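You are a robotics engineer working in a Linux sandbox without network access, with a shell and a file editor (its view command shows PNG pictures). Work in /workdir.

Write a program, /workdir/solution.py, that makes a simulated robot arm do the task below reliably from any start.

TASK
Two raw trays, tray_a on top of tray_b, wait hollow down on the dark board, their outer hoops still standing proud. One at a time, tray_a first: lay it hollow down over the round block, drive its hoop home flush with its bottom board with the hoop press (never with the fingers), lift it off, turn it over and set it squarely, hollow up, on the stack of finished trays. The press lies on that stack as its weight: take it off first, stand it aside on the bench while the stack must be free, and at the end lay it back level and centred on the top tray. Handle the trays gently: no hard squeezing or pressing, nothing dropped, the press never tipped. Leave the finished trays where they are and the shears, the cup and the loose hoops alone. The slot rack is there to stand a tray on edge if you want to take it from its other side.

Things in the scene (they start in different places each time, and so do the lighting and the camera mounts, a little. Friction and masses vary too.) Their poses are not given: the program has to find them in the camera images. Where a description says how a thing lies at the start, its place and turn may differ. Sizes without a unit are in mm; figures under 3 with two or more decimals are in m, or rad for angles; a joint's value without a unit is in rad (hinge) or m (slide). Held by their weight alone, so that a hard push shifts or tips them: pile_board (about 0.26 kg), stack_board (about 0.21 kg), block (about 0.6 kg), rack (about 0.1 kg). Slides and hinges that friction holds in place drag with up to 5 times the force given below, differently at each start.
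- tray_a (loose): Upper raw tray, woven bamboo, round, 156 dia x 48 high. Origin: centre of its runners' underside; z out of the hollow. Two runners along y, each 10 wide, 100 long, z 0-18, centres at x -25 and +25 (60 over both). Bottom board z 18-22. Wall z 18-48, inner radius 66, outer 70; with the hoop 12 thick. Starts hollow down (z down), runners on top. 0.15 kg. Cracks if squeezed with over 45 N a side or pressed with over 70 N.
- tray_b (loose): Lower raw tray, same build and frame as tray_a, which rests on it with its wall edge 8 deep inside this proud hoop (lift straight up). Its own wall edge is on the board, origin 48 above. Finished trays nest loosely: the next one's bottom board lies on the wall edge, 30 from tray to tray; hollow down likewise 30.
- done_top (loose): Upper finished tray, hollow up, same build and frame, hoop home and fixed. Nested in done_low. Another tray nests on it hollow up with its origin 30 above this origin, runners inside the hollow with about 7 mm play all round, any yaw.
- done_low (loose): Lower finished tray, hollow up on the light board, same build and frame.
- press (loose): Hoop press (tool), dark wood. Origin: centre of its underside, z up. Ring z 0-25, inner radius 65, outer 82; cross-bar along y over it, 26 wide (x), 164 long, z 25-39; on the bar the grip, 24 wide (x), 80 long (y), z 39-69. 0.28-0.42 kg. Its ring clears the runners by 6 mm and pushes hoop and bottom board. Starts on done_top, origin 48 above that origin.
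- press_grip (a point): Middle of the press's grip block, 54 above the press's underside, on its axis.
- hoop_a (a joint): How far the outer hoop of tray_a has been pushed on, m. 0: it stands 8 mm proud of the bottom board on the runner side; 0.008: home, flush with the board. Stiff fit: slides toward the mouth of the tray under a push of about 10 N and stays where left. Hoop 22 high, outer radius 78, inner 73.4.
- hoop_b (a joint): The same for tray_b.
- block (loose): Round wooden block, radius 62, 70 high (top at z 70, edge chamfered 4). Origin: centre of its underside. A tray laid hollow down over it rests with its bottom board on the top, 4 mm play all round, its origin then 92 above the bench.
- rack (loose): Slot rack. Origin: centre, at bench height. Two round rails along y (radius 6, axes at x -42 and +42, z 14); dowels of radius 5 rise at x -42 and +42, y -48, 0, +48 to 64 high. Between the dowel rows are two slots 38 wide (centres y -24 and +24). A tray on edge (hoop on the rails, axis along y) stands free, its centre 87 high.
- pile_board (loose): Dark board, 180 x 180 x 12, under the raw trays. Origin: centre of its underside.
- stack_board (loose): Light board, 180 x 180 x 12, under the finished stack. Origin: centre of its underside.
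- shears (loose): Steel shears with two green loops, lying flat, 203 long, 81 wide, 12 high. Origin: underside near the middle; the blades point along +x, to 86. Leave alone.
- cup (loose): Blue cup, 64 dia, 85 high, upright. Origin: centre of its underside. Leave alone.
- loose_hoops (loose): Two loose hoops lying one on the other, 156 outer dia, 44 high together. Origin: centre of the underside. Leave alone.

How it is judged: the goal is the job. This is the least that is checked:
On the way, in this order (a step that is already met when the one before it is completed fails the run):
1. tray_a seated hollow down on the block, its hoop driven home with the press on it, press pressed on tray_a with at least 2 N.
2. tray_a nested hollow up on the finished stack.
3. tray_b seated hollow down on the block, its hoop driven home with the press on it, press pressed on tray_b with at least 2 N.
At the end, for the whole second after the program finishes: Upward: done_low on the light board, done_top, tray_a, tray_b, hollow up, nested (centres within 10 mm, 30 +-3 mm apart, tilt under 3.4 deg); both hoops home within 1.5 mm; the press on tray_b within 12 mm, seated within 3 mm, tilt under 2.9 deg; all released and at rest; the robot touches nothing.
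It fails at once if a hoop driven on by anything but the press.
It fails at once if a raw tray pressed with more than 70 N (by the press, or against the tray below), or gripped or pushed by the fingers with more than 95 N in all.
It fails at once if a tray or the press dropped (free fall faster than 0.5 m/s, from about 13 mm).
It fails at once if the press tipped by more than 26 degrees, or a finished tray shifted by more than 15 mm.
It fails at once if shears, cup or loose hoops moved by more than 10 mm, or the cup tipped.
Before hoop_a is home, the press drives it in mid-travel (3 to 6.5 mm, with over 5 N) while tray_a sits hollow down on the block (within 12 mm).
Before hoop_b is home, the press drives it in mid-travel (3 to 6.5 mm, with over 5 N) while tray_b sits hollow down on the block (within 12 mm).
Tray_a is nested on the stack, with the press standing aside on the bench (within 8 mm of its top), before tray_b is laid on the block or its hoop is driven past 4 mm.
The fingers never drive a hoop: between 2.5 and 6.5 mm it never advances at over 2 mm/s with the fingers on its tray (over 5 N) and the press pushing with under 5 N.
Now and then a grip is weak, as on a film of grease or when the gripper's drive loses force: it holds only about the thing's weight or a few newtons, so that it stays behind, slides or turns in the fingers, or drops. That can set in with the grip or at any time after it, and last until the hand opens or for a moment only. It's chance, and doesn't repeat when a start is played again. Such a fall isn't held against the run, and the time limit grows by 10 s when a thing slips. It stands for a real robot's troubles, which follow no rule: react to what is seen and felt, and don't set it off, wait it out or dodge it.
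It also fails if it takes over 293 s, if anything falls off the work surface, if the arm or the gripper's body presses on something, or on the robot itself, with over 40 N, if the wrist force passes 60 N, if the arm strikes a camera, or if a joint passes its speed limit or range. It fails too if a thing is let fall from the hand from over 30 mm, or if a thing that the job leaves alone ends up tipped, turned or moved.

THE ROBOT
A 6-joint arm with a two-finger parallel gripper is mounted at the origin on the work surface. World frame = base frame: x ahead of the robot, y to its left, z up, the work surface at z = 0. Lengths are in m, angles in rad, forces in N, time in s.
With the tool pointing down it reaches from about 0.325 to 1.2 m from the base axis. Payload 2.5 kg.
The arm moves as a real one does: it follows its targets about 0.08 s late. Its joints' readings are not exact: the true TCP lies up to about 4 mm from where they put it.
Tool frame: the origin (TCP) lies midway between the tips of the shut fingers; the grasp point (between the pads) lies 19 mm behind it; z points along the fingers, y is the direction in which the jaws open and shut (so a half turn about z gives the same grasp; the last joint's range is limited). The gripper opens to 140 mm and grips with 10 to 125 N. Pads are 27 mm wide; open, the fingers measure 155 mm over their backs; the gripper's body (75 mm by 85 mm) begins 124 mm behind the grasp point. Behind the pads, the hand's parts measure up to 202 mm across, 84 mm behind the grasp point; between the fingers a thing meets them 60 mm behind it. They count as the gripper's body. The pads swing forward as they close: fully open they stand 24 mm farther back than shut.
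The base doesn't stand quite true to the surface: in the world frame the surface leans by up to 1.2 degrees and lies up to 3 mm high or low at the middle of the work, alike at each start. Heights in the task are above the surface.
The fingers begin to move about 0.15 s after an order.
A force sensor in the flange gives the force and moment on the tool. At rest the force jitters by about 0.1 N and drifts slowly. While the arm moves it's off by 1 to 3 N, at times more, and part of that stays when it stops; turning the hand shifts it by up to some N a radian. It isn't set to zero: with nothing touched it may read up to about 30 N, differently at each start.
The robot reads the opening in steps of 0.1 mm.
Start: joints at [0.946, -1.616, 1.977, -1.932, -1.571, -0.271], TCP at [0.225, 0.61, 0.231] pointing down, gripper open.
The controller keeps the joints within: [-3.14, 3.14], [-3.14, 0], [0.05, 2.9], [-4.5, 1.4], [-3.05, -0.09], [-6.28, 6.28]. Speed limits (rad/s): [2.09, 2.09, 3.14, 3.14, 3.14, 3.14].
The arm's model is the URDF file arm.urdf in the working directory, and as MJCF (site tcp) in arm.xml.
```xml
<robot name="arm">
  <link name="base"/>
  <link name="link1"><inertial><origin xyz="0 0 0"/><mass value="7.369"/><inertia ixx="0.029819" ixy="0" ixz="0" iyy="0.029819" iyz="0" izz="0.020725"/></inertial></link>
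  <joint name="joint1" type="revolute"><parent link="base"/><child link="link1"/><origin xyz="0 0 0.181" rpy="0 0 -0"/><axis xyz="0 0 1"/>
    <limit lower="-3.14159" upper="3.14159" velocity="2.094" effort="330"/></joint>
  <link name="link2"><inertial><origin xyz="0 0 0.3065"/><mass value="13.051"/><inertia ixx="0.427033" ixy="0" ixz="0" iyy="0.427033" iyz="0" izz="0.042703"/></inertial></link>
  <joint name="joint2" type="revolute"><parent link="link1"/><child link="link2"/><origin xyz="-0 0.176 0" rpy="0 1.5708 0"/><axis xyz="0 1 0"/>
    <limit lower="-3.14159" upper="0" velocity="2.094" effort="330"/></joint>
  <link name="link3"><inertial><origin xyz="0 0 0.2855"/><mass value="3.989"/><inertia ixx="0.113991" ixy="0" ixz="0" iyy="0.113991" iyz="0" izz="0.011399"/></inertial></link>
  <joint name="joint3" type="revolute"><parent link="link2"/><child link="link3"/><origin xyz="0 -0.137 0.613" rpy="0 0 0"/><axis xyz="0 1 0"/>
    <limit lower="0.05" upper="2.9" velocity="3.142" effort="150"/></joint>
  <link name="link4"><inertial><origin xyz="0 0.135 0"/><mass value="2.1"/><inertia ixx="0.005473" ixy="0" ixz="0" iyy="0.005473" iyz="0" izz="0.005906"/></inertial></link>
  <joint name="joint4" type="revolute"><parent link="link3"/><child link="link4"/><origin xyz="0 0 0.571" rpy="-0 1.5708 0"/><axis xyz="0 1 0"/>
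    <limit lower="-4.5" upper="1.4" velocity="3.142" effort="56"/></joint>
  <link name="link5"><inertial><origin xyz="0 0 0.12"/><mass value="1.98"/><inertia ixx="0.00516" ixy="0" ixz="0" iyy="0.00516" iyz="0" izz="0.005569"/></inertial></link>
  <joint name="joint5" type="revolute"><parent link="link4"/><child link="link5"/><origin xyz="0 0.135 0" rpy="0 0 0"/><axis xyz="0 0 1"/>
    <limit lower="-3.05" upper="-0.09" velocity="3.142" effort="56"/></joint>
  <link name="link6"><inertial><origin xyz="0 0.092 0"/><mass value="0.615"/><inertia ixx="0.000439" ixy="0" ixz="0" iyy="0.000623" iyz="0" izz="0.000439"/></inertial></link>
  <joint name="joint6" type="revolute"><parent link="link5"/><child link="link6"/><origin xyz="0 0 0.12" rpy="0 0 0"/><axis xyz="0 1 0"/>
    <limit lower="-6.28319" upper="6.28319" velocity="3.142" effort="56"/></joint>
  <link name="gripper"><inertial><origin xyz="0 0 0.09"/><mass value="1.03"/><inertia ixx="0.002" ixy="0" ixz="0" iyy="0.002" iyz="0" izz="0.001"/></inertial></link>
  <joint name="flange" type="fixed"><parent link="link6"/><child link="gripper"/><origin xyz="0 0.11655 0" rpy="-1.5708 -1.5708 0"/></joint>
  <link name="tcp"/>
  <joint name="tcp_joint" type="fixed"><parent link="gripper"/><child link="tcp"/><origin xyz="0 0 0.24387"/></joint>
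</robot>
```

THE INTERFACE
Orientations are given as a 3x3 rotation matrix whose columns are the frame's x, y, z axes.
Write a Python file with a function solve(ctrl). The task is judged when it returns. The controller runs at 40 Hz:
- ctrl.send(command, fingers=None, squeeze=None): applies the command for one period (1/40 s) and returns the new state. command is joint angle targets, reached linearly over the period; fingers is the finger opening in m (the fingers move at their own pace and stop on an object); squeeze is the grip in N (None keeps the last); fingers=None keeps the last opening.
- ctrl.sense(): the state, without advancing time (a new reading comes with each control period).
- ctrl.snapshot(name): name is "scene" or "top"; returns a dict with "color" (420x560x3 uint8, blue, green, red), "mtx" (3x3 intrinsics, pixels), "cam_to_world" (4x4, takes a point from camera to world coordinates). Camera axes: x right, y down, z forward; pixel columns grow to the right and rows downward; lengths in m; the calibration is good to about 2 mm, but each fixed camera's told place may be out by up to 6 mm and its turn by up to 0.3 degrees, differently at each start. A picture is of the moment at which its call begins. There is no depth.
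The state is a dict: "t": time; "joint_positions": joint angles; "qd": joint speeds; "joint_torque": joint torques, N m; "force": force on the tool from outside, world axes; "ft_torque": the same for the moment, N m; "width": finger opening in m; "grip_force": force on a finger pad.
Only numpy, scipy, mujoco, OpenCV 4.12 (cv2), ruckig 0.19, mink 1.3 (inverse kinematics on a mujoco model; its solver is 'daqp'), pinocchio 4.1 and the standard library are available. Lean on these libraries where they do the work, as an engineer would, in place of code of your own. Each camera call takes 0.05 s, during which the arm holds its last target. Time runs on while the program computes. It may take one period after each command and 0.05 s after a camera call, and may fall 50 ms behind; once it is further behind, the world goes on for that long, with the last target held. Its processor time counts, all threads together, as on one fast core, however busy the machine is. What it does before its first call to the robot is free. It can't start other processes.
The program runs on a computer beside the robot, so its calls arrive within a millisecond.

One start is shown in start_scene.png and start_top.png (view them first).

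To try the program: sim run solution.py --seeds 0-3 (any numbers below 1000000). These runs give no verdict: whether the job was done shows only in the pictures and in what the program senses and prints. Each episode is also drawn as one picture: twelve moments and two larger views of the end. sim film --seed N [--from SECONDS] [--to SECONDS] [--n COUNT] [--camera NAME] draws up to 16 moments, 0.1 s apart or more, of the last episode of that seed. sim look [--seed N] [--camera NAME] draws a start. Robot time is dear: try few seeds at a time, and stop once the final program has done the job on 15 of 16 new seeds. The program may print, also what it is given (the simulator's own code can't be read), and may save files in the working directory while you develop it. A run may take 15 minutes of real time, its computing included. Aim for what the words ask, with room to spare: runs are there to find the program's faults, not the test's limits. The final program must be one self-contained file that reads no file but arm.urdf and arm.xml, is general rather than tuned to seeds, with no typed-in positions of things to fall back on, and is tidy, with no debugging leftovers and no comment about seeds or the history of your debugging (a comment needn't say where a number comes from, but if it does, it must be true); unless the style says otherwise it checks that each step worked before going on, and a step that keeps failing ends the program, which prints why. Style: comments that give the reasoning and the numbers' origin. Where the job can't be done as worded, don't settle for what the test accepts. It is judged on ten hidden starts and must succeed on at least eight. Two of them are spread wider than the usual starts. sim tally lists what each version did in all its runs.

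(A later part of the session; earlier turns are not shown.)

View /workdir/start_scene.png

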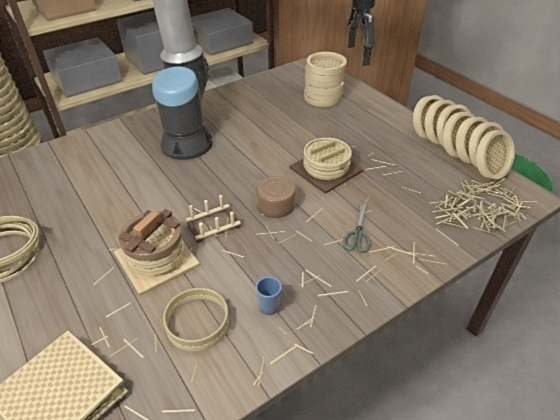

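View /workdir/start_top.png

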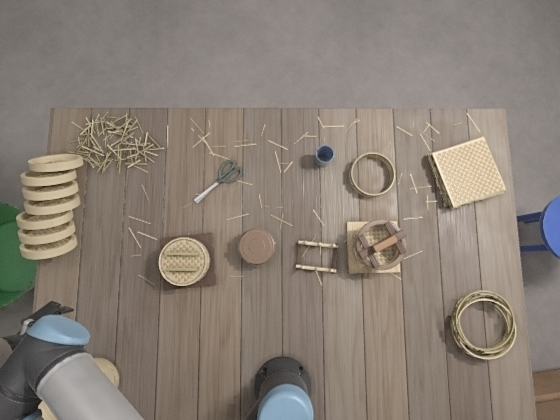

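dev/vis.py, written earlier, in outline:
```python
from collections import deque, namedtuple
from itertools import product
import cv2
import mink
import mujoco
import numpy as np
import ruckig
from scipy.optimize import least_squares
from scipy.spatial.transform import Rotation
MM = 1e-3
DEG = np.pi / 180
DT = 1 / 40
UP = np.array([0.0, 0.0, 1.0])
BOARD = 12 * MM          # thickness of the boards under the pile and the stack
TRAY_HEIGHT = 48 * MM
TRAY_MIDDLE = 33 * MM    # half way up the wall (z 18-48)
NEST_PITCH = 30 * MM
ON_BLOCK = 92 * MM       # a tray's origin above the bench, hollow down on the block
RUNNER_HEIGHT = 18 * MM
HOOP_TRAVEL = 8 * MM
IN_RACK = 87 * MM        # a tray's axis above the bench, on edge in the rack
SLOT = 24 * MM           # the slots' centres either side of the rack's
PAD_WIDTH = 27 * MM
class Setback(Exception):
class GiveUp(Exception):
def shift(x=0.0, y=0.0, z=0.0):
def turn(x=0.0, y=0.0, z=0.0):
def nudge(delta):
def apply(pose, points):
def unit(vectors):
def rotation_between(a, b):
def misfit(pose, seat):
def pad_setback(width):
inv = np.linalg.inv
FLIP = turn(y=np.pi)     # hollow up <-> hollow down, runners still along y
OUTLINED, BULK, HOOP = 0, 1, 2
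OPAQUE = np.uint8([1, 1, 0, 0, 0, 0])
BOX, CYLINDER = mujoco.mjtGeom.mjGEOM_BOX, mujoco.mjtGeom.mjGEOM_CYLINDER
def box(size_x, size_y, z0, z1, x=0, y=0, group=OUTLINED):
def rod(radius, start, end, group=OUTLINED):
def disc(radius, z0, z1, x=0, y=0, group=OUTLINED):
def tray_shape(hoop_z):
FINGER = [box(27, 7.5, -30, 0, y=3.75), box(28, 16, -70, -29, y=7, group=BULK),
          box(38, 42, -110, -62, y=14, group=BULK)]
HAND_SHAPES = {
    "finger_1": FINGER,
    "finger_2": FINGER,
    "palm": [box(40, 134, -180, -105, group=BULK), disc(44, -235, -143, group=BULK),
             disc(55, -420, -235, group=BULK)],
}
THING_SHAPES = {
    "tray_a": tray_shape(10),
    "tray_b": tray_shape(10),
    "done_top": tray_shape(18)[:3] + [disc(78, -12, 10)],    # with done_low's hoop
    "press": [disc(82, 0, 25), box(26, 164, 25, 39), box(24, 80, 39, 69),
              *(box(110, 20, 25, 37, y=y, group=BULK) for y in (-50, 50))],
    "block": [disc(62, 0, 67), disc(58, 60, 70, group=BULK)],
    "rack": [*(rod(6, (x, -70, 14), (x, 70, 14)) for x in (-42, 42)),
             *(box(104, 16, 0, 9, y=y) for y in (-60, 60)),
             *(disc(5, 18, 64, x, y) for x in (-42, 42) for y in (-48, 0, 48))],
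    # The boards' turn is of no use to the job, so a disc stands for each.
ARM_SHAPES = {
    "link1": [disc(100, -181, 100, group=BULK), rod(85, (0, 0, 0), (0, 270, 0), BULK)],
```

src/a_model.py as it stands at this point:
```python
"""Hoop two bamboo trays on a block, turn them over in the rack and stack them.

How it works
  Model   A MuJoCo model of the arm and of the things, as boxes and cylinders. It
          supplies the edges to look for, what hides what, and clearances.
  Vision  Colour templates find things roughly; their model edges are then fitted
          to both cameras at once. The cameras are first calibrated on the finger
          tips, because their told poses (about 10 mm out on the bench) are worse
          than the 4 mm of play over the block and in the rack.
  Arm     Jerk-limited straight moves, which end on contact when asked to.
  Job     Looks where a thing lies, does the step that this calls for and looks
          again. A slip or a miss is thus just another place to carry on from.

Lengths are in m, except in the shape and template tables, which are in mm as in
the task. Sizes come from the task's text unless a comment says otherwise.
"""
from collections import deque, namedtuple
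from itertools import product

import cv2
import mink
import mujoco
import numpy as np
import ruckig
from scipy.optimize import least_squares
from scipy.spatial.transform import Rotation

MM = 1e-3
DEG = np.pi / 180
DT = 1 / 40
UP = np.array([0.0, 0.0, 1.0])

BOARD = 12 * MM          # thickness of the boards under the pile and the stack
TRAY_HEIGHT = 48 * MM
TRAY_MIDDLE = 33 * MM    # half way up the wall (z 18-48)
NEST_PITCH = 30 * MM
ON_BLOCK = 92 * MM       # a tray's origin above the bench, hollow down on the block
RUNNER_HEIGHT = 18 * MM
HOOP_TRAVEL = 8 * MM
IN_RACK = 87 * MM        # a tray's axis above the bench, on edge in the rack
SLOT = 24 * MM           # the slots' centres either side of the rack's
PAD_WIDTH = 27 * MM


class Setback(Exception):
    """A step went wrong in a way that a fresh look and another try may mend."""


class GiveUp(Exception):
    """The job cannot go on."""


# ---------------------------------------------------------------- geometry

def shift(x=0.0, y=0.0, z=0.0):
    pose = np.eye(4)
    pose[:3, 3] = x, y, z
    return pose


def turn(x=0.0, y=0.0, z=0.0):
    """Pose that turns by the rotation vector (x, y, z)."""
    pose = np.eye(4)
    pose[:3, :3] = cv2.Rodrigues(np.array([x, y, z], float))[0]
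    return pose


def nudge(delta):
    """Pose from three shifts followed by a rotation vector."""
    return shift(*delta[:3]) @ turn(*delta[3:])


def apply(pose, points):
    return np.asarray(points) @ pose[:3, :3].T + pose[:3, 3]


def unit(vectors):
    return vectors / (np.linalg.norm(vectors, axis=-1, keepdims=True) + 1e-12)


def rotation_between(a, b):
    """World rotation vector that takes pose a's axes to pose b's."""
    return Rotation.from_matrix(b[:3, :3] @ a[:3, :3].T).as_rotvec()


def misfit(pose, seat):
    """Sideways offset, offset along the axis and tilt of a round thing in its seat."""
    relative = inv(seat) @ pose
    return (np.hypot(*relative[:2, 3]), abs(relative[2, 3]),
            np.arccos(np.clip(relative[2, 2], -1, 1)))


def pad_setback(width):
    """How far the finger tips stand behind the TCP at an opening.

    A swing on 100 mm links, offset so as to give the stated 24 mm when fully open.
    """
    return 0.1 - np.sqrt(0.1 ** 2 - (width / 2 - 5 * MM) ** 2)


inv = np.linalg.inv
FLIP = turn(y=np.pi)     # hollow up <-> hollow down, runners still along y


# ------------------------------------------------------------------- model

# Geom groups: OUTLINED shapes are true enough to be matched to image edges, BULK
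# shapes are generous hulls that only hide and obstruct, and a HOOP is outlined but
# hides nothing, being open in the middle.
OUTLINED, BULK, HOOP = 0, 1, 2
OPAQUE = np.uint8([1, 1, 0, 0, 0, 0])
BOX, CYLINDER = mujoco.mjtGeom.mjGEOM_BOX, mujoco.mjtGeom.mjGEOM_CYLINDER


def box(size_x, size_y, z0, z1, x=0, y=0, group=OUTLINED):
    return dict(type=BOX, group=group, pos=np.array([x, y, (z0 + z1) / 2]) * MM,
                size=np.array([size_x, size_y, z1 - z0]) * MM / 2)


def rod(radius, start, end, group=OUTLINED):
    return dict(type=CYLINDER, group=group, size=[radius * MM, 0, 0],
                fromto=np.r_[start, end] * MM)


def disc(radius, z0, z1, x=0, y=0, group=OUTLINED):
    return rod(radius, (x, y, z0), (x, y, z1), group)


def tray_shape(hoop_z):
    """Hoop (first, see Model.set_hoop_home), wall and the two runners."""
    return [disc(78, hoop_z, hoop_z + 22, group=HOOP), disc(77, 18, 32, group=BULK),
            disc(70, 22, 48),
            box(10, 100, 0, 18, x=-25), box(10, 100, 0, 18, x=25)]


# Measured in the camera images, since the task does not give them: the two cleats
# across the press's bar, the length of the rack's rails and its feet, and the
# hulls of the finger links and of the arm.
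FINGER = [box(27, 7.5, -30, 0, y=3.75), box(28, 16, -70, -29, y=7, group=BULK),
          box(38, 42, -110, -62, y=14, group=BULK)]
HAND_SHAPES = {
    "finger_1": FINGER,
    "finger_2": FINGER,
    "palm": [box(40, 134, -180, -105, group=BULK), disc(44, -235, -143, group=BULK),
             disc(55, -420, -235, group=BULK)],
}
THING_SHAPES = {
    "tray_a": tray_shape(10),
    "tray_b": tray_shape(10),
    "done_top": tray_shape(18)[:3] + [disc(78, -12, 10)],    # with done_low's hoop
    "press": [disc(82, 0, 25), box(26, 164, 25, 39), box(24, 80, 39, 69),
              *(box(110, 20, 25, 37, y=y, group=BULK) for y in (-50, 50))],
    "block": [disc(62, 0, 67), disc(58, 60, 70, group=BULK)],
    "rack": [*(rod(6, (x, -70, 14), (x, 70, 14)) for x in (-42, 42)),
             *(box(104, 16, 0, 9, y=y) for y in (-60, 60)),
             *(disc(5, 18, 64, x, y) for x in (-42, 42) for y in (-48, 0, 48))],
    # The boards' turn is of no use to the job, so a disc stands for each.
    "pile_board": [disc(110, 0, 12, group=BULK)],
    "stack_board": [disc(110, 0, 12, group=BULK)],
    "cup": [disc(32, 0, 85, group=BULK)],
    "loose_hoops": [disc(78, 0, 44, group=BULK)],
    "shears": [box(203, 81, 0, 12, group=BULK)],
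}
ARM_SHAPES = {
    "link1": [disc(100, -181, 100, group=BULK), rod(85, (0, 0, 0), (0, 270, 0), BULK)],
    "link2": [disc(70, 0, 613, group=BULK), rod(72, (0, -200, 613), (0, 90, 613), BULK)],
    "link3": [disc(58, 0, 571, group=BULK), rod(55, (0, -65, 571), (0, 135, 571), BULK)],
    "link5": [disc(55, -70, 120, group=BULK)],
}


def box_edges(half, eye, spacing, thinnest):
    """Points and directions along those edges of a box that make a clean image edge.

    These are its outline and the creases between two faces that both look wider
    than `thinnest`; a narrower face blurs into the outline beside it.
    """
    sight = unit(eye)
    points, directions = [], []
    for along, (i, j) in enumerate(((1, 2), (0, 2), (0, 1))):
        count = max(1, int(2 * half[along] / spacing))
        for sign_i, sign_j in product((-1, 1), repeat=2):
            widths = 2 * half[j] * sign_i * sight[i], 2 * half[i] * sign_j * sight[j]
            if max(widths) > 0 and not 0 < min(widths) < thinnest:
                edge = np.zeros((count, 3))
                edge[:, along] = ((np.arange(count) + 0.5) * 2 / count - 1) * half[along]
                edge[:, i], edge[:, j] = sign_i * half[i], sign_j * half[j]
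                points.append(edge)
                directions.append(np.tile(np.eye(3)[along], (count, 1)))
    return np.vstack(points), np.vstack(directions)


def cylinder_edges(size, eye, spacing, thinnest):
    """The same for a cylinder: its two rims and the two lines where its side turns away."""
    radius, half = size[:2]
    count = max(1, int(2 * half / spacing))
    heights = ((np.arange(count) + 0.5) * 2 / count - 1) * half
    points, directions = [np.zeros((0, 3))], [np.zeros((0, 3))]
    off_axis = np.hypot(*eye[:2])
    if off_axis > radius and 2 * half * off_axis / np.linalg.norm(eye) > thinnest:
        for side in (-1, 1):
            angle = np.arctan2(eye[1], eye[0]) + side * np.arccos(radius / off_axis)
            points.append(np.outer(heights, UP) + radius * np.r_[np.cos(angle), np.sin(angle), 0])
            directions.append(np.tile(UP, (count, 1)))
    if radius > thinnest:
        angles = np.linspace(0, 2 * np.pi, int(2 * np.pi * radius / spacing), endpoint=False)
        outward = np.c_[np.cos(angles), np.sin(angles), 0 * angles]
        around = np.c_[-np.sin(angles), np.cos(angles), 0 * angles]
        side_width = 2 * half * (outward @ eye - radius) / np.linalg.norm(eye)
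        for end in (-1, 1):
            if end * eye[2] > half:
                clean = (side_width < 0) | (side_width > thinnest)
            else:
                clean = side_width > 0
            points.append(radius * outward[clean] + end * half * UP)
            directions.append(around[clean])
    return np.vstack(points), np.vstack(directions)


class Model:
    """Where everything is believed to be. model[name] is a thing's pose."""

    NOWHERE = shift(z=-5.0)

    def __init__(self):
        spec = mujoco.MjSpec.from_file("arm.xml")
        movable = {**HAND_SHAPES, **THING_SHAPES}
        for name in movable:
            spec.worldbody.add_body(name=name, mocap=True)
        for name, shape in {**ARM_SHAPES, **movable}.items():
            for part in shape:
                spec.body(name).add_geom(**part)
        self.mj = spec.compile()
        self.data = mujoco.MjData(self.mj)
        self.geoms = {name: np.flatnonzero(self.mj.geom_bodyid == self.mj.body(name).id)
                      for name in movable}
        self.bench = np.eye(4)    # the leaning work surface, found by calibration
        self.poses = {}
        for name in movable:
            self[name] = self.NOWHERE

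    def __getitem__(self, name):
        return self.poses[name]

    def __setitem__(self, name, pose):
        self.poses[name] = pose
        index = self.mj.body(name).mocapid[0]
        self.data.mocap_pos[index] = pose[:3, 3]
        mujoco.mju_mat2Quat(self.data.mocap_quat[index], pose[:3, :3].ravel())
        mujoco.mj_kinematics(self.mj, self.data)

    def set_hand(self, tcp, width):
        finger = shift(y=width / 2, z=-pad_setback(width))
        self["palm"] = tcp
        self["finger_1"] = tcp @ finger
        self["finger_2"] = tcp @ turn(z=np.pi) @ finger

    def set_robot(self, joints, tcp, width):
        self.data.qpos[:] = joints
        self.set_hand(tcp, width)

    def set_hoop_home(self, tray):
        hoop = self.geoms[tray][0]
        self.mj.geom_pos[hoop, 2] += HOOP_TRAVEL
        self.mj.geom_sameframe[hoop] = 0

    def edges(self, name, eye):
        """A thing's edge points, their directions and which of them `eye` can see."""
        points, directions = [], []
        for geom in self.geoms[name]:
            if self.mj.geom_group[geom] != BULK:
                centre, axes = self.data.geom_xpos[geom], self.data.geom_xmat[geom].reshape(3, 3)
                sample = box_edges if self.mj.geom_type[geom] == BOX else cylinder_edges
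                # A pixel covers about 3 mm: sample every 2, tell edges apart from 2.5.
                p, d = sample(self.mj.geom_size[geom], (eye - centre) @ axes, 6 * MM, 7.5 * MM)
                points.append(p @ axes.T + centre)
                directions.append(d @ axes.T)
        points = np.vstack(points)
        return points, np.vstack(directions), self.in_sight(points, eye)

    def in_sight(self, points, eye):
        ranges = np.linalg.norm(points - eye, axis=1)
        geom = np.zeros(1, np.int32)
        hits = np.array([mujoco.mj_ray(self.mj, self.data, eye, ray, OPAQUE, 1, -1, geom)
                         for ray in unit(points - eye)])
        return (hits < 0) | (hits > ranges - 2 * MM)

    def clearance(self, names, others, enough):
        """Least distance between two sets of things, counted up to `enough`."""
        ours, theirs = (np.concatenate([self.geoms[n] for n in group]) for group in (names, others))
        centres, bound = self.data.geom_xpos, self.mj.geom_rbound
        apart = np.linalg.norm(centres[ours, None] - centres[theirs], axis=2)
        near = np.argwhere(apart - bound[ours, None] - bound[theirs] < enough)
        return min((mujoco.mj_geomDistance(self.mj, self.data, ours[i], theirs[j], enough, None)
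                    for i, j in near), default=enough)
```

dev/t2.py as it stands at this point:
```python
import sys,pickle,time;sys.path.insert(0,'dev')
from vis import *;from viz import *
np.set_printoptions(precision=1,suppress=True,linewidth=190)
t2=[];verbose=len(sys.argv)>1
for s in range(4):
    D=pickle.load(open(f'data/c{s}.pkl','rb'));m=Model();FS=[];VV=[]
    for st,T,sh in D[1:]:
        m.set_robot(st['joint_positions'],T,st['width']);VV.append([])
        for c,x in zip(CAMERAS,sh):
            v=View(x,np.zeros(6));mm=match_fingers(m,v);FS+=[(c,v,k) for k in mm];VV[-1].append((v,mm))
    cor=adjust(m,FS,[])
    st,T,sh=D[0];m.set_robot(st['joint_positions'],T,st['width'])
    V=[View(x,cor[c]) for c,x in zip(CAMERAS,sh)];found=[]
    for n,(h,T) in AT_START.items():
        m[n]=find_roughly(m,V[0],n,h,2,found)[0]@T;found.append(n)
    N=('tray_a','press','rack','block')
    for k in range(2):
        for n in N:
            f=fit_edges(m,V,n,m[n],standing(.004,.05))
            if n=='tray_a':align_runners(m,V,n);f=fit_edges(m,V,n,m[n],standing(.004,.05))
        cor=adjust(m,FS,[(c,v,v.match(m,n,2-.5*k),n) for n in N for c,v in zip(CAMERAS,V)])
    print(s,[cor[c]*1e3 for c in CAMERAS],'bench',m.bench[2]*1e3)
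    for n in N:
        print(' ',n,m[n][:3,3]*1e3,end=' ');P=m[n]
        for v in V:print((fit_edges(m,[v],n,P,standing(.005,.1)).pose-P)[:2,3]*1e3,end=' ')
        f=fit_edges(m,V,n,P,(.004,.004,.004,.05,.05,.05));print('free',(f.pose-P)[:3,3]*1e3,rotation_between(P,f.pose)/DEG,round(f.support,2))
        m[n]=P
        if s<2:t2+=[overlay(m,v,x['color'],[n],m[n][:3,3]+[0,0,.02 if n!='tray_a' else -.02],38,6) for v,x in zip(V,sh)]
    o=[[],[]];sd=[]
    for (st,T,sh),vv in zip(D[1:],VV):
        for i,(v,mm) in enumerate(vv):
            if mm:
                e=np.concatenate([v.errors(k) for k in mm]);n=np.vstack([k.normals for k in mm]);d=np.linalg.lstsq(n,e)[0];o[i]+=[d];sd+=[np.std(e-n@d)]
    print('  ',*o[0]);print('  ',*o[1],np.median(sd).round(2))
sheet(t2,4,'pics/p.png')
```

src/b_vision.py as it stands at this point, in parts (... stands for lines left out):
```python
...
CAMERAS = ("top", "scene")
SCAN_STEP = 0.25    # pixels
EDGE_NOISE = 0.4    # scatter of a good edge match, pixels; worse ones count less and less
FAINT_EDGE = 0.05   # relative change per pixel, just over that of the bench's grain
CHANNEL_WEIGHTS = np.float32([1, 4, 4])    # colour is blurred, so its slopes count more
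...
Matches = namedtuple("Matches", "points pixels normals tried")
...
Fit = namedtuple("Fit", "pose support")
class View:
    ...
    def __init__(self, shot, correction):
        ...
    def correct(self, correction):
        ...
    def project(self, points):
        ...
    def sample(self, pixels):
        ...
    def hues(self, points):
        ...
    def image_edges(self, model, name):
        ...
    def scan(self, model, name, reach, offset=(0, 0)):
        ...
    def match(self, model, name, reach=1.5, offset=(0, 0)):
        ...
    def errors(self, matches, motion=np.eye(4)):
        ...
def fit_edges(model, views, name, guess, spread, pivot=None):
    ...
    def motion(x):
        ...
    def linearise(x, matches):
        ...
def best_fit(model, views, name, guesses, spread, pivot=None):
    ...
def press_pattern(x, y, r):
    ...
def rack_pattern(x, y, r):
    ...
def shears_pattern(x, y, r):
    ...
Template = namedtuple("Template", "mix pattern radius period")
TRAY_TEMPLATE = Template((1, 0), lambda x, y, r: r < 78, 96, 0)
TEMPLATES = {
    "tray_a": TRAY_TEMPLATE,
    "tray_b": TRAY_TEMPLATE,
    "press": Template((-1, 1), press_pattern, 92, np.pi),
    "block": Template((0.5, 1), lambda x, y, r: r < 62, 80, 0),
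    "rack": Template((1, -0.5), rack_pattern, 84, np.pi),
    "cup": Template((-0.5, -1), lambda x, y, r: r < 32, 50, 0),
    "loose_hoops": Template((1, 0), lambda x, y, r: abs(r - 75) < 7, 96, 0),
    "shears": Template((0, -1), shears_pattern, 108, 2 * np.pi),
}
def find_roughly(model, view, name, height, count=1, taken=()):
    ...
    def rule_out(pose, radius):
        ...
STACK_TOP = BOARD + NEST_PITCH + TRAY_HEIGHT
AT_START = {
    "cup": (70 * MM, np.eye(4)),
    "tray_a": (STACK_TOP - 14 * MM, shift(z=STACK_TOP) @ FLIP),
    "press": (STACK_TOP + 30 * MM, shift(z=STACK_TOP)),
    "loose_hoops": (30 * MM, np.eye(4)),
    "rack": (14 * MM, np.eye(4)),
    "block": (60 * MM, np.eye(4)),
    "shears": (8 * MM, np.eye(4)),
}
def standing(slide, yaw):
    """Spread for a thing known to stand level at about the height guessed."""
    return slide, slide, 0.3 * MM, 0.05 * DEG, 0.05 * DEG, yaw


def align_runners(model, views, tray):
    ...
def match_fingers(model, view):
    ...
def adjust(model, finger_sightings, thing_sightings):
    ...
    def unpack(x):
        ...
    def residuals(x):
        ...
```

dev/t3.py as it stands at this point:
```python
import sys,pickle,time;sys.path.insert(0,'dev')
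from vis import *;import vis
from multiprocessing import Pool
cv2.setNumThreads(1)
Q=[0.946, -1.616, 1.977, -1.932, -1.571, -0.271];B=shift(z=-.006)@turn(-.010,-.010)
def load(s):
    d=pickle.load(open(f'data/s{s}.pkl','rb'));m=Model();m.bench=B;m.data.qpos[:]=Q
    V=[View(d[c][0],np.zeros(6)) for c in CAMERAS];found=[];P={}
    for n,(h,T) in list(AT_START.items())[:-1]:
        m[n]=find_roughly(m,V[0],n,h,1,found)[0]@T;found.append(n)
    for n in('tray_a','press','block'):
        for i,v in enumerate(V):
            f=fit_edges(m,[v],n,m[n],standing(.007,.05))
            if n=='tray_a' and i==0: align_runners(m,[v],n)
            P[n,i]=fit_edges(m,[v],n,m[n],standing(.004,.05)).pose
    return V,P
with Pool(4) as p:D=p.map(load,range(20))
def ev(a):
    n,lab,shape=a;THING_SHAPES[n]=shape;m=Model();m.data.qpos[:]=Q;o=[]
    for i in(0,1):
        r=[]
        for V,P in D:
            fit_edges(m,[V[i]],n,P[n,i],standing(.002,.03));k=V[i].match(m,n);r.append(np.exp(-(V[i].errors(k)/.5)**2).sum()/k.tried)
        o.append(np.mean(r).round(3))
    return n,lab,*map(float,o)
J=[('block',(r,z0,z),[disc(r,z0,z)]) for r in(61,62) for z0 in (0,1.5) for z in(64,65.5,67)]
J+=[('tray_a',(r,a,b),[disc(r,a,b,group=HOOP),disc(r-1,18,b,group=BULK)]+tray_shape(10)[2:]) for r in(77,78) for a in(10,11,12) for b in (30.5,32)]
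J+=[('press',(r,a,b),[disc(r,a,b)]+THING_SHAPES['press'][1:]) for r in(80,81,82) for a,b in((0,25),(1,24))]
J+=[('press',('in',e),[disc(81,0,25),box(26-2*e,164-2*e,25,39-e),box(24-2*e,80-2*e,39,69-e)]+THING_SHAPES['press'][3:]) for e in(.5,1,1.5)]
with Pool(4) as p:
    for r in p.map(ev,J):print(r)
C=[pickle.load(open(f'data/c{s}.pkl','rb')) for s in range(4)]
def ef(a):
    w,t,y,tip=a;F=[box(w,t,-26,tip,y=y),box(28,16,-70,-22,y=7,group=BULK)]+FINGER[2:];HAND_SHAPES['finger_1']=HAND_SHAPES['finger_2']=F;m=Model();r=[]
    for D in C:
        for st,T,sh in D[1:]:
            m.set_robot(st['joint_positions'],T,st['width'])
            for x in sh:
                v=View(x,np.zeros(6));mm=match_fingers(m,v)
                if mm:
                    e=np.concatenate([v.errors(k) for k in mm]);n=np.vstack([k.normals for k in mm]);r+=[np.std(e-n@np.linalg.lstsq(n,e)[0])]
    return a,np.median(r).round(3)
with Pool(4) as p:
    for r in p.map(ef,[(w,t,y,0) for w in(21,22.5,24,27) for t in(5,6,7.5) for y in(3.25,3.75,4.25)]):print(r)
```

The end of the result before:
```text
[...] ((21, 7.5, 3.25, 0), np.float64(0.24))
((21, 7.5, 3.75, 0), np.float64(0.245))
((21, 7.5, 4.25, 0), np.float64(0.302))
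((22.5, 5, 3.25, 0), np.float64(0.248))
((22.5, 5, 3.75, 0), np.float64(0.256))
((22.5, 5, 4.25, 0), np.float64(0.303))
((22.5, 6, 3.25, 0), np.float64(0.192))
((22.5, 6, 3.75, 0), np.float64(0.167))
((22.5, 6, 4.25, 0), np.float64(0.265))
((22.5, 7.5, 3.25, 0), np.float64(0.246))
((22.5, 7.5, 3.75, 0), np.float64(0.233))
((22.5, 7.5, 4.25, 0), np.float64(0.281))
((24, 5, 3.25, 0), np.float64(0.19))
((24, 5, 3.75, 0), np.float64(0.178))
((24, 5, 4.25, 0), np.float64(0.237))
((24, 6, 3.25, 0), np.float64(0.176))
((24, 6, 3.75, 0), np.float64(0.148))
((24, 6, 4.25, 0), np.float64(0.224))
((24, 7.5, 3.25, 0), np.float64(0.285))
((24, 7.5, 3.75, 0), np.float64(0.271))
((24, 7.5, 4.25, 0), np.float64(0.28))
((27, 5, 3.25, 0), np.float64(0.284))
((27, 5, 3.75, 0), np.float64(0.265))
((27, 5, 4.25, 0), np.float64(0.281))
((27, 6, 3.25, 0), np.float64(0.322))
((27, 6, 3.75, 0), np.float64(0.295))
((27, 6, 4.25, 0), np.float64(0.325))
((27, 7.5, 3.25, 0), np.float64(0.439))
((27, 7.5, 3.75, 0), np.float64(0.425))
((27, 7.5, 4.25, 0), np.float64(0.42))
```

```bash
cd /workdir; python3 - <<'E'
p='src/a_model.py';s=open(p).read()
s=s.replace("FINGER = [box(27, 7.5, -30, 0, y=3.75), box(28, 16, -70, -29, y=7, group=BULK),","import os;TIP=float(os.environ.get('TIP',-1))\nFINGER = [box(24, 6, -27, TIP, y=3.75), box(27, 7.5, -40, -23, y=3.75, group=BULK),\n          box(28, 16, -70, -32, y=7, group=BULK),")
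s=s.replace("disc(82, 0, 25), box(26, 164, 25, 39), box(24, 80, 39, 69)","disc(81, 0.5, 24.5), box(24, 162, 25, 38), box(22, 78, 39, 68)").replace("disc(62, 0, 67), disc(58,","disc(61, 0, 67), disc(56,")
open(p,'w').write(s)
p='dev/t2.py';s=open(p).read()
s=s.replace("    cor=adjust(m,FS,[])\n","""    cor=adjust(m,FS,[]);FS=[]
    for (st,T,sh),vv in zip(D[1:],VV):
        m.set_robot(st['joint_positions'],T,st['width'])
        for c,(v,mm) in zip(CAMERAS,vv):
            if mm: mm[:]=[v.match(m,f) for f in('finger_1','finger_2')];FS+=[(c,v,k) for k in mm]
""")
s=s.replace("if s<2:","if n=='block' or n=='press':").replace("38,6)","32,7)")
open(p,'w').write(s)
E
cat src/a_model.py src/b_vision.py > dev/vis.py; export OMP_NUM_THREADS=1; for g in -3 -1.5; do echo TIP $g; TIP=$g python3 dev/t2.py; done; python3 -c "
import numpy as np
P=np.array([[.72,.1,1.3],[.72,.45,-2.6],[.36,.4,-6.5],[.36,0,-1.9],[.38,-.4,4],[.7,-.13,4]]);A=np.c_[P[:,:2],np.ones(6)];c=np.linalg.lstsq(A,P[:,2]+.5)[0];print(c,A@c-P[:,2]-.5)"
```

View /workdir/pics/p.png

```text
TIP -3
0 [array([ 3.3,  2.1, -2.8, -1.8, -0.9, -1.5]), array([-3.8, -3.1,  1.1, -7.1,  2.9, -0.3])] bench [   3.6   -8.  1000.    -1. ]
  tray_a [ 533.8 -373.1   95.7] [ 0.7 -0.4] [ 0.1 -0. ] free [ 0.1 -0.1  0.1] [ 0.2  0.1 -0.2] 0.73
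  press [503.3 317.7  86.9] [-0.1  0.1] [ 0. -0.] free [-0.1  0.  -0.1] [ 0.1  0.1 -0.1] 0.72
  rack [461.9  85.2   0.6] [0.  0.1] [-0.1 -0.1] free [0.2 0.2 0.3] [ 0.6 -0.2 -0.2] 0.78
  block [474.2 -83.2   1.2] [-0.5 -0.5] [0.9 0.3] free [ 3.  -1.2 -1.4] [-2.1 -3.2  0. ] 0.74
   [-0.2  0.6] [-0.1  0.1] [-0.1  0.2] [-0.9 -0.5] [-0.   0.4] [-0.1 -0.1] [0.2 0.2] [0.3 1. ]
   [-0.3 -0.2] [-0.2 -0.4] [0.9 0.1] [0.6 0.2] [-0.1 -0.3] [-0.2  0.5] [-0.1 -0.1] [-0.3 -0.1] [-0.2  0.4] [0.1 0.3] [0.2 0.3] 0.15
1 [array([ 4.7, -1. , -5.6,  3.5,  4.3,  2.9]), array([-4.1, -6.7, -5.6, -1.2,  1.4,  2.4])] bench [   3.3   -7.5 1000.     0.3]
  tray_a [517.8 377.8  88.2] [ 0.  -0.1] [0.1 0.3] free [ 0.3 -0.5  0.6] [ 0.5  0.2 -0. ] 0.76
  press [ 549.9 -363.1   96.5] [0.2 0. ] [-0.1 -0.1] free [ 0.4 -0.5 -0.5] [-0.9 -0.6  0.1] 0.83
  rack [ 424.  -160.1    4.2] [-0.2 -1.2] [-0.2  0.4] free [-0.1 -0.6  0.9] [-1.1  0.2  0.1] 0.69
  block [538.8 141.5   0.6] [0.6 2.5] [ 0.2 -0.5] free [ 1.5 -0.5 -1.9] [-0.8 -3.8  0. ] 0.79
   [-0.1  0.6] [-0.1  0.4] [-1.   0.3] [-0.6 -0.5] [-0.   0.2] [0.9 0.3] [0.2 0.1] [0.  0.1]
   [-0.1 -0.1] [-0.1 -0.2] [0.9 0.2] [0.8 0.3] [-0.3 -0.2] [0.1 0.5] [-0.2 -0.5] [-0.2 -0.1] [-0.   0.3] [0.1 0.5] [0.4 0.4] 0.17
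2 [array([ 3.2,  2.1, -1. , -3.2, -1.2,  1.3]), array([-8.1, -5.3, -6.2, -4.1,  3. ,  3.8])] bench [   1.1   -9.7 1000.    -0.3]
  tray_a [ 500.8 -350.4   95.5] [ 2.1 -1.6] [ 0.3 -0.1] free [ 0.1  0.2 -0.2] [-0.5  0.2  0.2] 0.65
  press [461.3 304.   86.2] [ 0.1 -0.1] [0.6 0. ] free [ 0.1  0.2 -0.8] [-0.  -0.3  0.5] 0.67
  rack [ 444.5 -127.5    3.8] [ 0.2 -0.7] [-0.5  0.6] free [ 0.4 -0.3  0.8] [-0.5 -0.6  0.2] 0.75
  block [455.2  46.3  -0.5] [-0.4  1.3] [-0.  0.] free [ 1.7 -2.1 -0.5] [-2.5 -2.   0. ] 0.77
   [-0.1  0.6] [-0.1  0.3] [-0.7 -0.1] [-0.9 -0.3] [0.  0.5] [ 0.5 -0. ] [0.2 0.3] [-0.   0.6]
   [ 0.3 -0.4] [-0.2 -0.4] [0.8 0. ] [0.5 0.2] [-0.1 -0.3] [0.  0.6] [-0.2 -0.1] [-0.3 -0.2] [-0.2  0.1] [0.1 0.3] [0.2 0.3] 0.17
3 [array([-1.7,  0.4, -1.3,  0.2, -0.9,  1.6]), array([-5.4, -4. , -6.1,  0.5,  4.3,  1. ])] bench [   4.3   -7.1 1000.    -0.8]
  tray_a [422.2 295.9  87.3] [-0.3  0.2] [ 0.  -0.5] free [ 0.1  0.  -0.4] [0.3 0.7 0.5] 0.78
  press [ 421.9 -304.1   94.6] [ 0.5 -1.2] [0.  0.2] free [-0.1 -0.6 -0.3] [-1.1  0.5  0.8] 0.76
  rack [444.7  95.5   1.5] [-0.1 -0.8] [-0.   0.6] free [0.1 0.2 0. ] [ 0.2 -0.4 -0. ] 0.73
  block [490.3 -97.1   2.5] [ 0.9 -1.3] [-1.2 -1.1] free [ 1.1 -2.1 -0.3] [-1.8 -2.3  0. ] 0.71
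   [-0.2  0.3] [-0.1  0.1] [-0.1  0.1] [-0.6 -0.7] [0.1 0.5] [ 0.9 -0.1] [0.2 0.4] [0.3 0.8]
   [-0.4 -0.1] [-0.3 -0.3] [0.8 0.2] [0.7 0.1] [-0.5 -0.1] [-0.3  0.5] [-0.2 -0.3] [0.3 0.3] [-0.6 -0.9] [0.  0.3] [0.3 0.3] 0.22
TIP -1.5
0 [array([ 3.6,  2.6, -2. , -1.1, -1.3, -1.7]), array([-3.2, -2.4,  1. , -7.5,  2.7, -1.2])] bench [   4.    -6.  1000.    -2.2]
  tray_a [ 534.8 -373.4   94.5] [ 0.9 -0.7] [0.1 0.1] free [-0.3  0.  -0.3] [0.1 0.2 0.3] 0.73
  press [503.7 317.8  85.8] [-0.1  0.1] [0. 0.] free [-0.1  0.  -0.2] [0.  0.1 0. ] 0.72
  rack [462.4  85.3  -0.9] [ 0.1 -0.1] [-0.1 -0. ] free [0.2 0.2 0.4] [ 0.6 -0.2 -0.2] 0.79
  block [474.8 -83.1  -0.1] [-0.5 -0.4] [0.9 0.1] free [ 2.8 -1.3 -1.3] [-2.3 -3.   0. ] 0.74
   [-0.1  0.3] [-0. -0.] [0.  0.3] [-0.5 -0.3] [0.  0.2] [0.3 0. ] [0.1 0.1] [0.3 0.8]
   [-0.1 -0.1] [-0.1 -0.3] [0.4 0.1] [0.2 0.1] [-0.  -0.2] [0.  0.2] [-0.  -0.1] [-0.2 -0. ] [-0.2  0.2] [0.1 0.3] [0.1 0.3] 0.16
1 [array([ 5.1, -0.5, -4.8,  4.3,  4. ,  2.6]), array([-3.6, -7.1, -5.6, -2.6,  1.5,  2.2])] bench [   3.    -6.8 1000.    -1. ]
  tray_a [518.2 378.4  86. ] [ 0.2 -0.2] [0.  0.3] free [ 0.3 -0.6  0.7] [0.5 0.2 0. ] 0.77
  press [ 550.5 -363.3   95.3] [0.1 0.1] [-0.1 -0.1] free [ 0.3 -0.5 -0.6] [-0.9 -0.6  0.3] 0.83
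  rack [ 424.6 -160.1    2.5] [-0.3 -1.3] [-0.1  0.4] free [-0.1 -0.7  1.1] [-1.2  0.3  0.1] 0.68
  block [539.4 141.9  -1.1] [0.6 2.2] [ 0.2 -0.6] free [ 1.8 -1.1 -1.8] [-1.1 -3.9  0. ] 0.8
   [-0.1  0.3] [-0.1  0.2] [-0.8  0.4] [-0.3 -0.4] [0.  0.1] [0.7 0.4] [ 0.1 -0. ] [-0.  -0.1]
   [-0.1 -0.2] [-0.1 -0.2] [0.4 0.1] [0.4 0.2] [-0.3 -0.2] [0.3 0.1] [-0.1 -0.4] [-0.2 -0.1] [-0.1  0.2] [-0.   0.4] [0.2 0.3] 0.15
2 [array([ 3. ,  2.7, -0.1, -2.5, -1.1,  1.2]), array([-6.1, -5. , -6.6, -4.8,  1.6,  3.2])] bench [   1.7   -9.4 1000.    -1.4]
  tray_a [ 501.5 -350.9   94. ] [ 3.8 -2.6] [0.3 0. ] free [ 0.   0.3 -0.3] [-0.5  0.3  0.2] 0.67
  press [461.7 304.   84.9] [-0.   0.1] [ 0.7 -0.3] free [-0.   0.2 -0.8] [ 0.  -0.2  0.4] 0.67
  rack [ 445.  -127.4    2.3] [ 0.2 -0.7] [-0.5  0.6] free [ 0.4 -0.3  0.7] [-0.4 -0.7  0.2] 0.75
  block [456.   45.7  -1.5] [-0.8  2. ] [ 0.  -0.2] free [ 1.2 -1.3 -0.9] [-2.4 -1.9  0. ] 0.8
   [-0.1  0.3] [-0.   0.1] [-0.4 -0. ] [-0.6 -0.2] [0.  0.3] [ 0.3 -0. ] [0.2 0.1] [-0.   0.4]
   [ 0.4 -0.3] [-0.2 -0.3] [0.4 0. ] [0.2 0.1] [-0.1 -0.2] [0.2 0.2] [-0. -0.] [-0.1 -0.2] [-0.2  0.1] [0.  0.3] [0.1 0.3] 0.17
3 [array([-1.9,  0.7, -0.6,  0.6, -0.7,  1.7]), array([-4.5, -4. , -6.8, -0.5,  3.8,  1.3])] bench [   7.1   -6.5 1000.    -3.2]
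  tray_a [422.5 296.2  85.4] [-0.2  0.3] [ 0.1 -0.6] free [ 0.2  0.  -0.5] [0.3 0.8 0.4] 0.79
  press [ 422.2 -304.4   93. ] [ 0.2 -0.9] [-0.   0.1] free [-0.4 -0.5  0.5] [-0.8  1.4  1.1] 0.75
  rack [445.1  95.6  -0.4] [-0.2 -1.2] [-0.1  0.6] free [0.1 0.1 0. ] [ 0.  -0.2 -0. ] 0.73
  block [490.6 -98.9   1.5] [1.  0.1] [-0.5  0.3] free [ 4.3 -2.7  2.6] [-2.2 -2.3 -0. ] 0.73
   [-0.1  0.1] [-0.1 -0.1] [0.2 0.2] [-0.3 -0.6] [0.  0.3] [ 0.7 -0. ] [0.1 0.3] [0.2 0.4]
   [-0.3  0. ] [-0.2 -0.3] [0.4 0.1] [0.3 0. ] [-0.3 -0.1] [-0.   0.1] [ 0.  -0.2] [0.1 0.1] [-0.7 -1. ] [-0.   0.3] [0.1 0.2] 0.2
[ 11.90461876 -12.45520046  -5.33996343] [ 0.18584203 -0.27347813 -0.03638086  0.34569932 -0.33412812  0.11244576]
```

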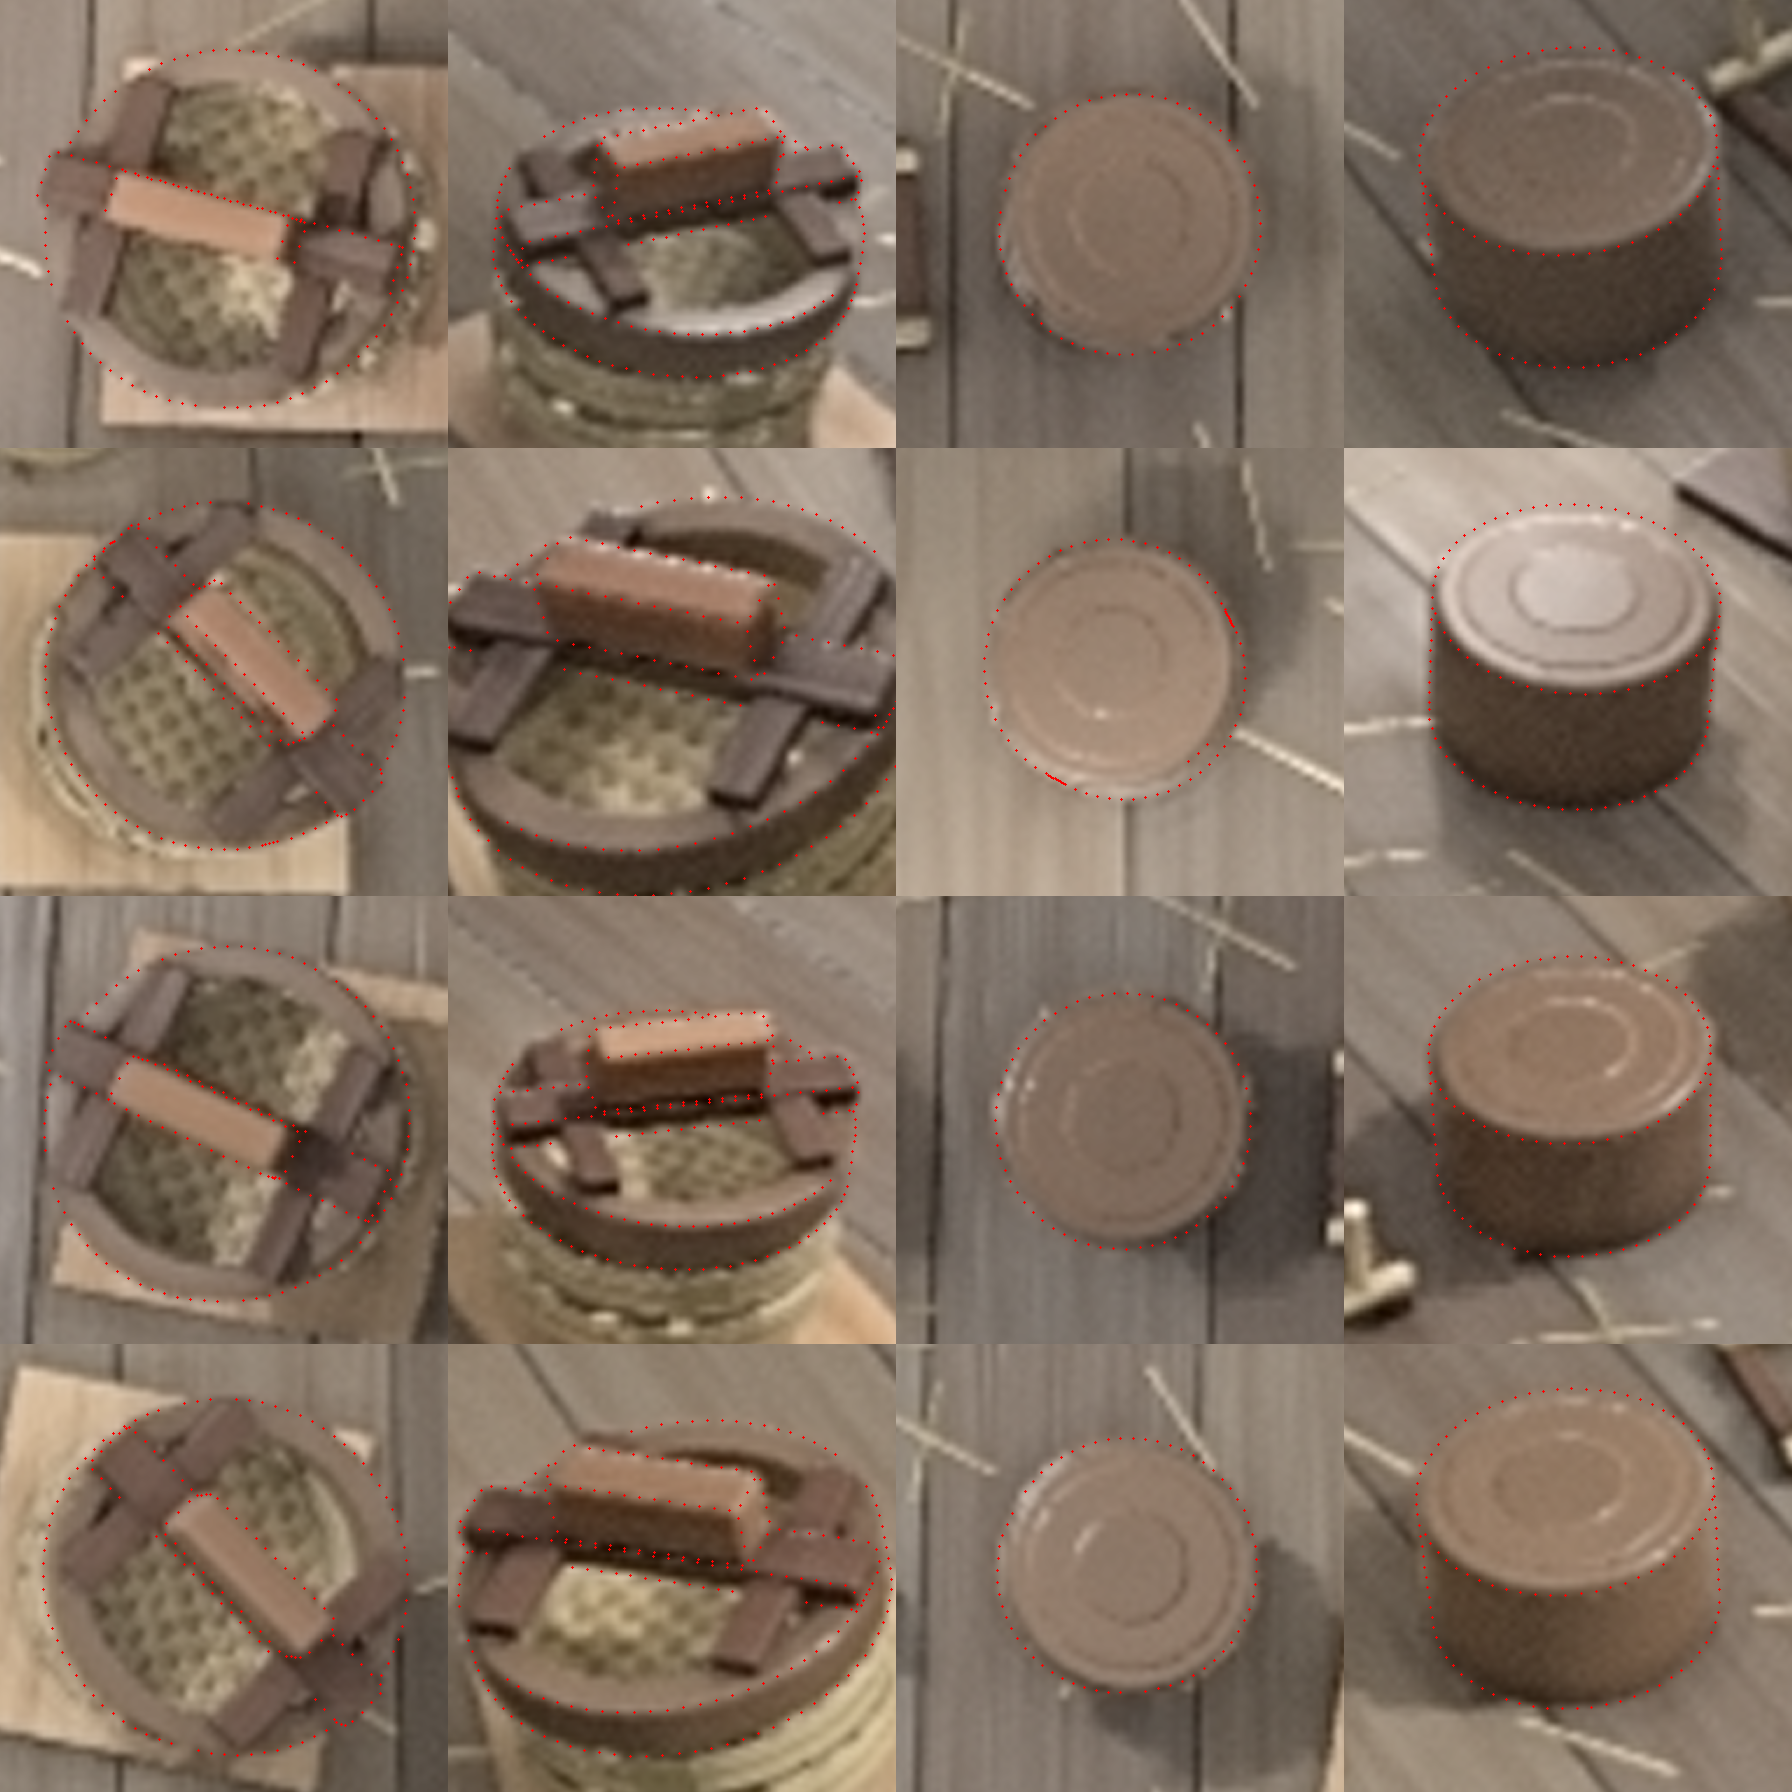

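```bash
cd /workdir; python3 - <<'E'
p='src/a_model.py';s=open(p).read()
s=s.replace("import os;TIP=float(os.environ.get('TIP',-1))\n","").replace("TIP,","-1.2,")
open(p,'w').write(s)
p='src/b_vision.py';s=open(p).read()
s=s.replace("0.3 * MM, 0.05 * DEG, 0.05 * DEG, yaw","0, 0, 0, yaw").replace("at about the height","at the height")
open(p,'w').write(s)
p='dev/t3.py';s=open(p).read()
s=s[:s.index("J=[")]+"""
J=[('block',(r,z0,z),[disc(r,z0,z)]) for r in(60,61) for z0 in (-2,0) for z in(67,68.5,70,71.5)]
J+=[('block',(r,z,r2,z2),[disc(r,0,z),disc(r2,z-1,z2)]) for r,z in((61.5,66),) for r2,z2 in((58,70),(59,69.5),(60,69))]
with Pool(4) as p:
    for r in p.map(ev,J):print(r)
"""
s=s.replace("standing(.002,.03)","standing(.004,.03)")
open(p,'w').write(s)
E
cat src/a_model.py src/b_vision.py > dev/vis.py; export OMP_NUM_THREADS=1; python3 dev/t3.py; python3 dev/t2.py | grep -v '^   '; python3 - <<'E'
import sys,pickle;sys.path.insert(0,'dev')
from vis import *
np.set_printoptions(precision=0,suppress=True,linewidth=200)
for s,x,y0 in((0,235,196),):
    im=pickle.load(open(f'data/s{s}.pkl','rb'))['scene'];im=np.mean([i['color'] for i in im],0)[y0:y0+52,x-1:x+2].mean(1)
    print(im[:,1]);print(im[:,2]-im[:,1])
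E
```

```text
('block', (60, -2, 67), 0.604, 0.576)
('block', (60, -2, 68.5), 0.602, 0.597)
('block', (60, -2, 70), 0.604, 0.571)
('block', (60, -2, 71.5), 0.592, 0.515)
('block', (60, 0, 67), 0.604, 0.529)
('block', (60, 0, 68.5), 0.602, 0.568)
('block', (60, 0, 70), 0.592, 0.594)
('block', (60, 0, 71.5), 0.587, 0.577)
('block', (61, -2, 67), 0.504, 0.546)
('block', (61, -2, 68.5), 0.499, 0.556)
('block', (61, -2, 70), 0.502, 0.527)
('block', (61, -2, 71.5), 0.491, 0.466)
('block', (61, 0, 67), 0.504, 0.504)
('block', (61, 0, 68.5), 0.497, 0.528)
('block', (61, 0, 70), 0.491, 0.55)
('block', (61, 0, 71.5), 0.489, 0.531)
('block', (61.5, 66, 58, 70), 0.515, 0.504)
('block', (61.5, 66, 59, 69.5), 0.489, 0.472)
('block', (61.5, 66, 60, 69), 0.495, 0.459)
0 [array([ 3.8,  1.6, -1.9, -2. , -1.4, -1.8]), array([-3.2, -2.7,  0.7, -7.9,  2.8, -1.5])] bench [  2.3 -11.4 999.9  -2. ]
  tray_a [ 534.4 -373.2   93.5] [ 1.1 -1. ] [0. 0.] free [ 0.1 -0.2  0.2] [ 0.4  0.2 -0.4] 0.72
  press [503.7 317.6  85.6] [-0.1  0.2] [ 0.2 -0.2] free [-0.2  0.4 -0.3] [ 0.3  0.  -0.1] 0.73
  rack [462.1  85.4  -1.9] [ 0.2 -0.1] [-0.4  0.2] free [0.3 0.1 0.8] [ 0.7 -0.2 -0.2] 0.79
  block [474.7 -83.1   0.1] [-0.4 -0.5] [ 1.2 -0.2] free [ 3.4 -1.5 -2.4] [-2.3 -3.6  0. ] 0.75
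1 [array([ 4.7, -0.4, -4.5,  4.4,  4.3,  2.7]), array([-3.4, -7.2, -5.7, -2.9,  1.4,  2.1])] bench [  2.5 -11.8 999.9  -0.8]
  tray_a [518.5 378.4  86. ] [-0.  -0.1] [0.1 0.3] free [ 0.2 -0.5  0.4] [0.8 0.2 0.1] 0.76
  press [ 550.5 -363.4   94.9] [0.2 0.1] [-0.1 -0. ] free [ 0.5 -0.4 -0.5] [-0.6 -0.7  0.2] 0.84
  rack [ 424.7 -160.3    2.2] [-0.2 -1.1] [-0.2  0.5] free [-0.  -0.4  1.2] [-1.   0.2 -0. ] 0.67
  block [539.6 141.9  -1.1] [0.5 2.1] [ 0.6 -1. ] free [ 1.6 -1.  -1.9] [-1.1 -3.8  0.1] 0.81
2 [array([ 3.1,  1.5,  0.1, -3.6, -1.2,  1. ]), array([-6.3, -5.4, -7. , -5.3,  1.9,  2.7])] bench [ -2.  -13.3 999.9   0.1]
  tray_a [ 501.7 -350.9   93.7] [ 3.6 -2.7] [ 0.3 -0. ] free [-0.1  0.3 -0.4] [-0.5  0.1  0.5] 0.69
  press [461.6 303.7  85.1] [0.  0.3] [ 1.1 -0.5] free [-0.   0.5 -1.3] [ 0.2 -0.3  0.3] 0.68
  rack [ 444.6 -127.6    0.9] [ 0.5 -0.8] [-0.9  0.6] free [ 0.7 -0.2  1.5] [-0.2 -0.8  0.2] 0.75
  block [455.8  45.7  -1.4] [-0.9  1.1] [ 0.7 -0.9] free [ 1.7 -1.6 -1.6] [-2.3 -2.4  0. ] 0.77
3 [array([-2.1,  0.3, -0.4,  0.2, -0.6,  1.7]), array([-4.6, -4.2, -7. , -0.9,  4. ,  1.1])] bench [ 11.7 -10.7 999.9  -5.6]
  tray_a [422.6 295.9  86.2] [-0.5  0.4] [ 0.6 -0.8] free [ 0.   0.4 -1.6] [0.6 1.  0.6] 0.79
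  press [ 422.5 -304.6   92.6] [ 0.1 -0.8] [0.2 0.1] free [-0.4 -0.6 -0.1] [-1.   1.1  1.3] 0.76
  rack [445.   95.7  -1.4] [ 0.  -1.1] [-0.3  0.8] free [ 0.2 -0.1  0.6] [ 0.3  0.1 -0. ] 0.73
  block [491.2 -97.8   1.2] [ 0.3 -0.9] [-0.7 -0.9] free [ 3.2 -3.4  2. ] [-1.9 -2.1 -0. ] 0.71
[105. 103.  99.  90. 110.  94.  88.  89.  93. 116.  98.  92.  94.  95.  96.  96.  96.  98.  98.  98. 100. 100.  98. 101. 103. 104. 104. 102. 108. 111.  99.  70.  58.  58.  60.  60.  59.  59.  59.
  58.  58.  57.  58.  57.  54.  50.  50.  46.  59.  65.  68.  71.]
[10. 11. 12. 13. 14. 15. 15. 15. 16. 16. 16. 16. 16. 17. 17. 16. 17. 17. 17. 17. 18. 18. 19. 19. 19. 19. 18. 18. 18. 17. 16. 15. 14. 13. 13. 13. 13. 13. 12. 13. 12. 13. 12. 12. 12. 11. 10. 10.  9.
  9.  9.  9.]
```

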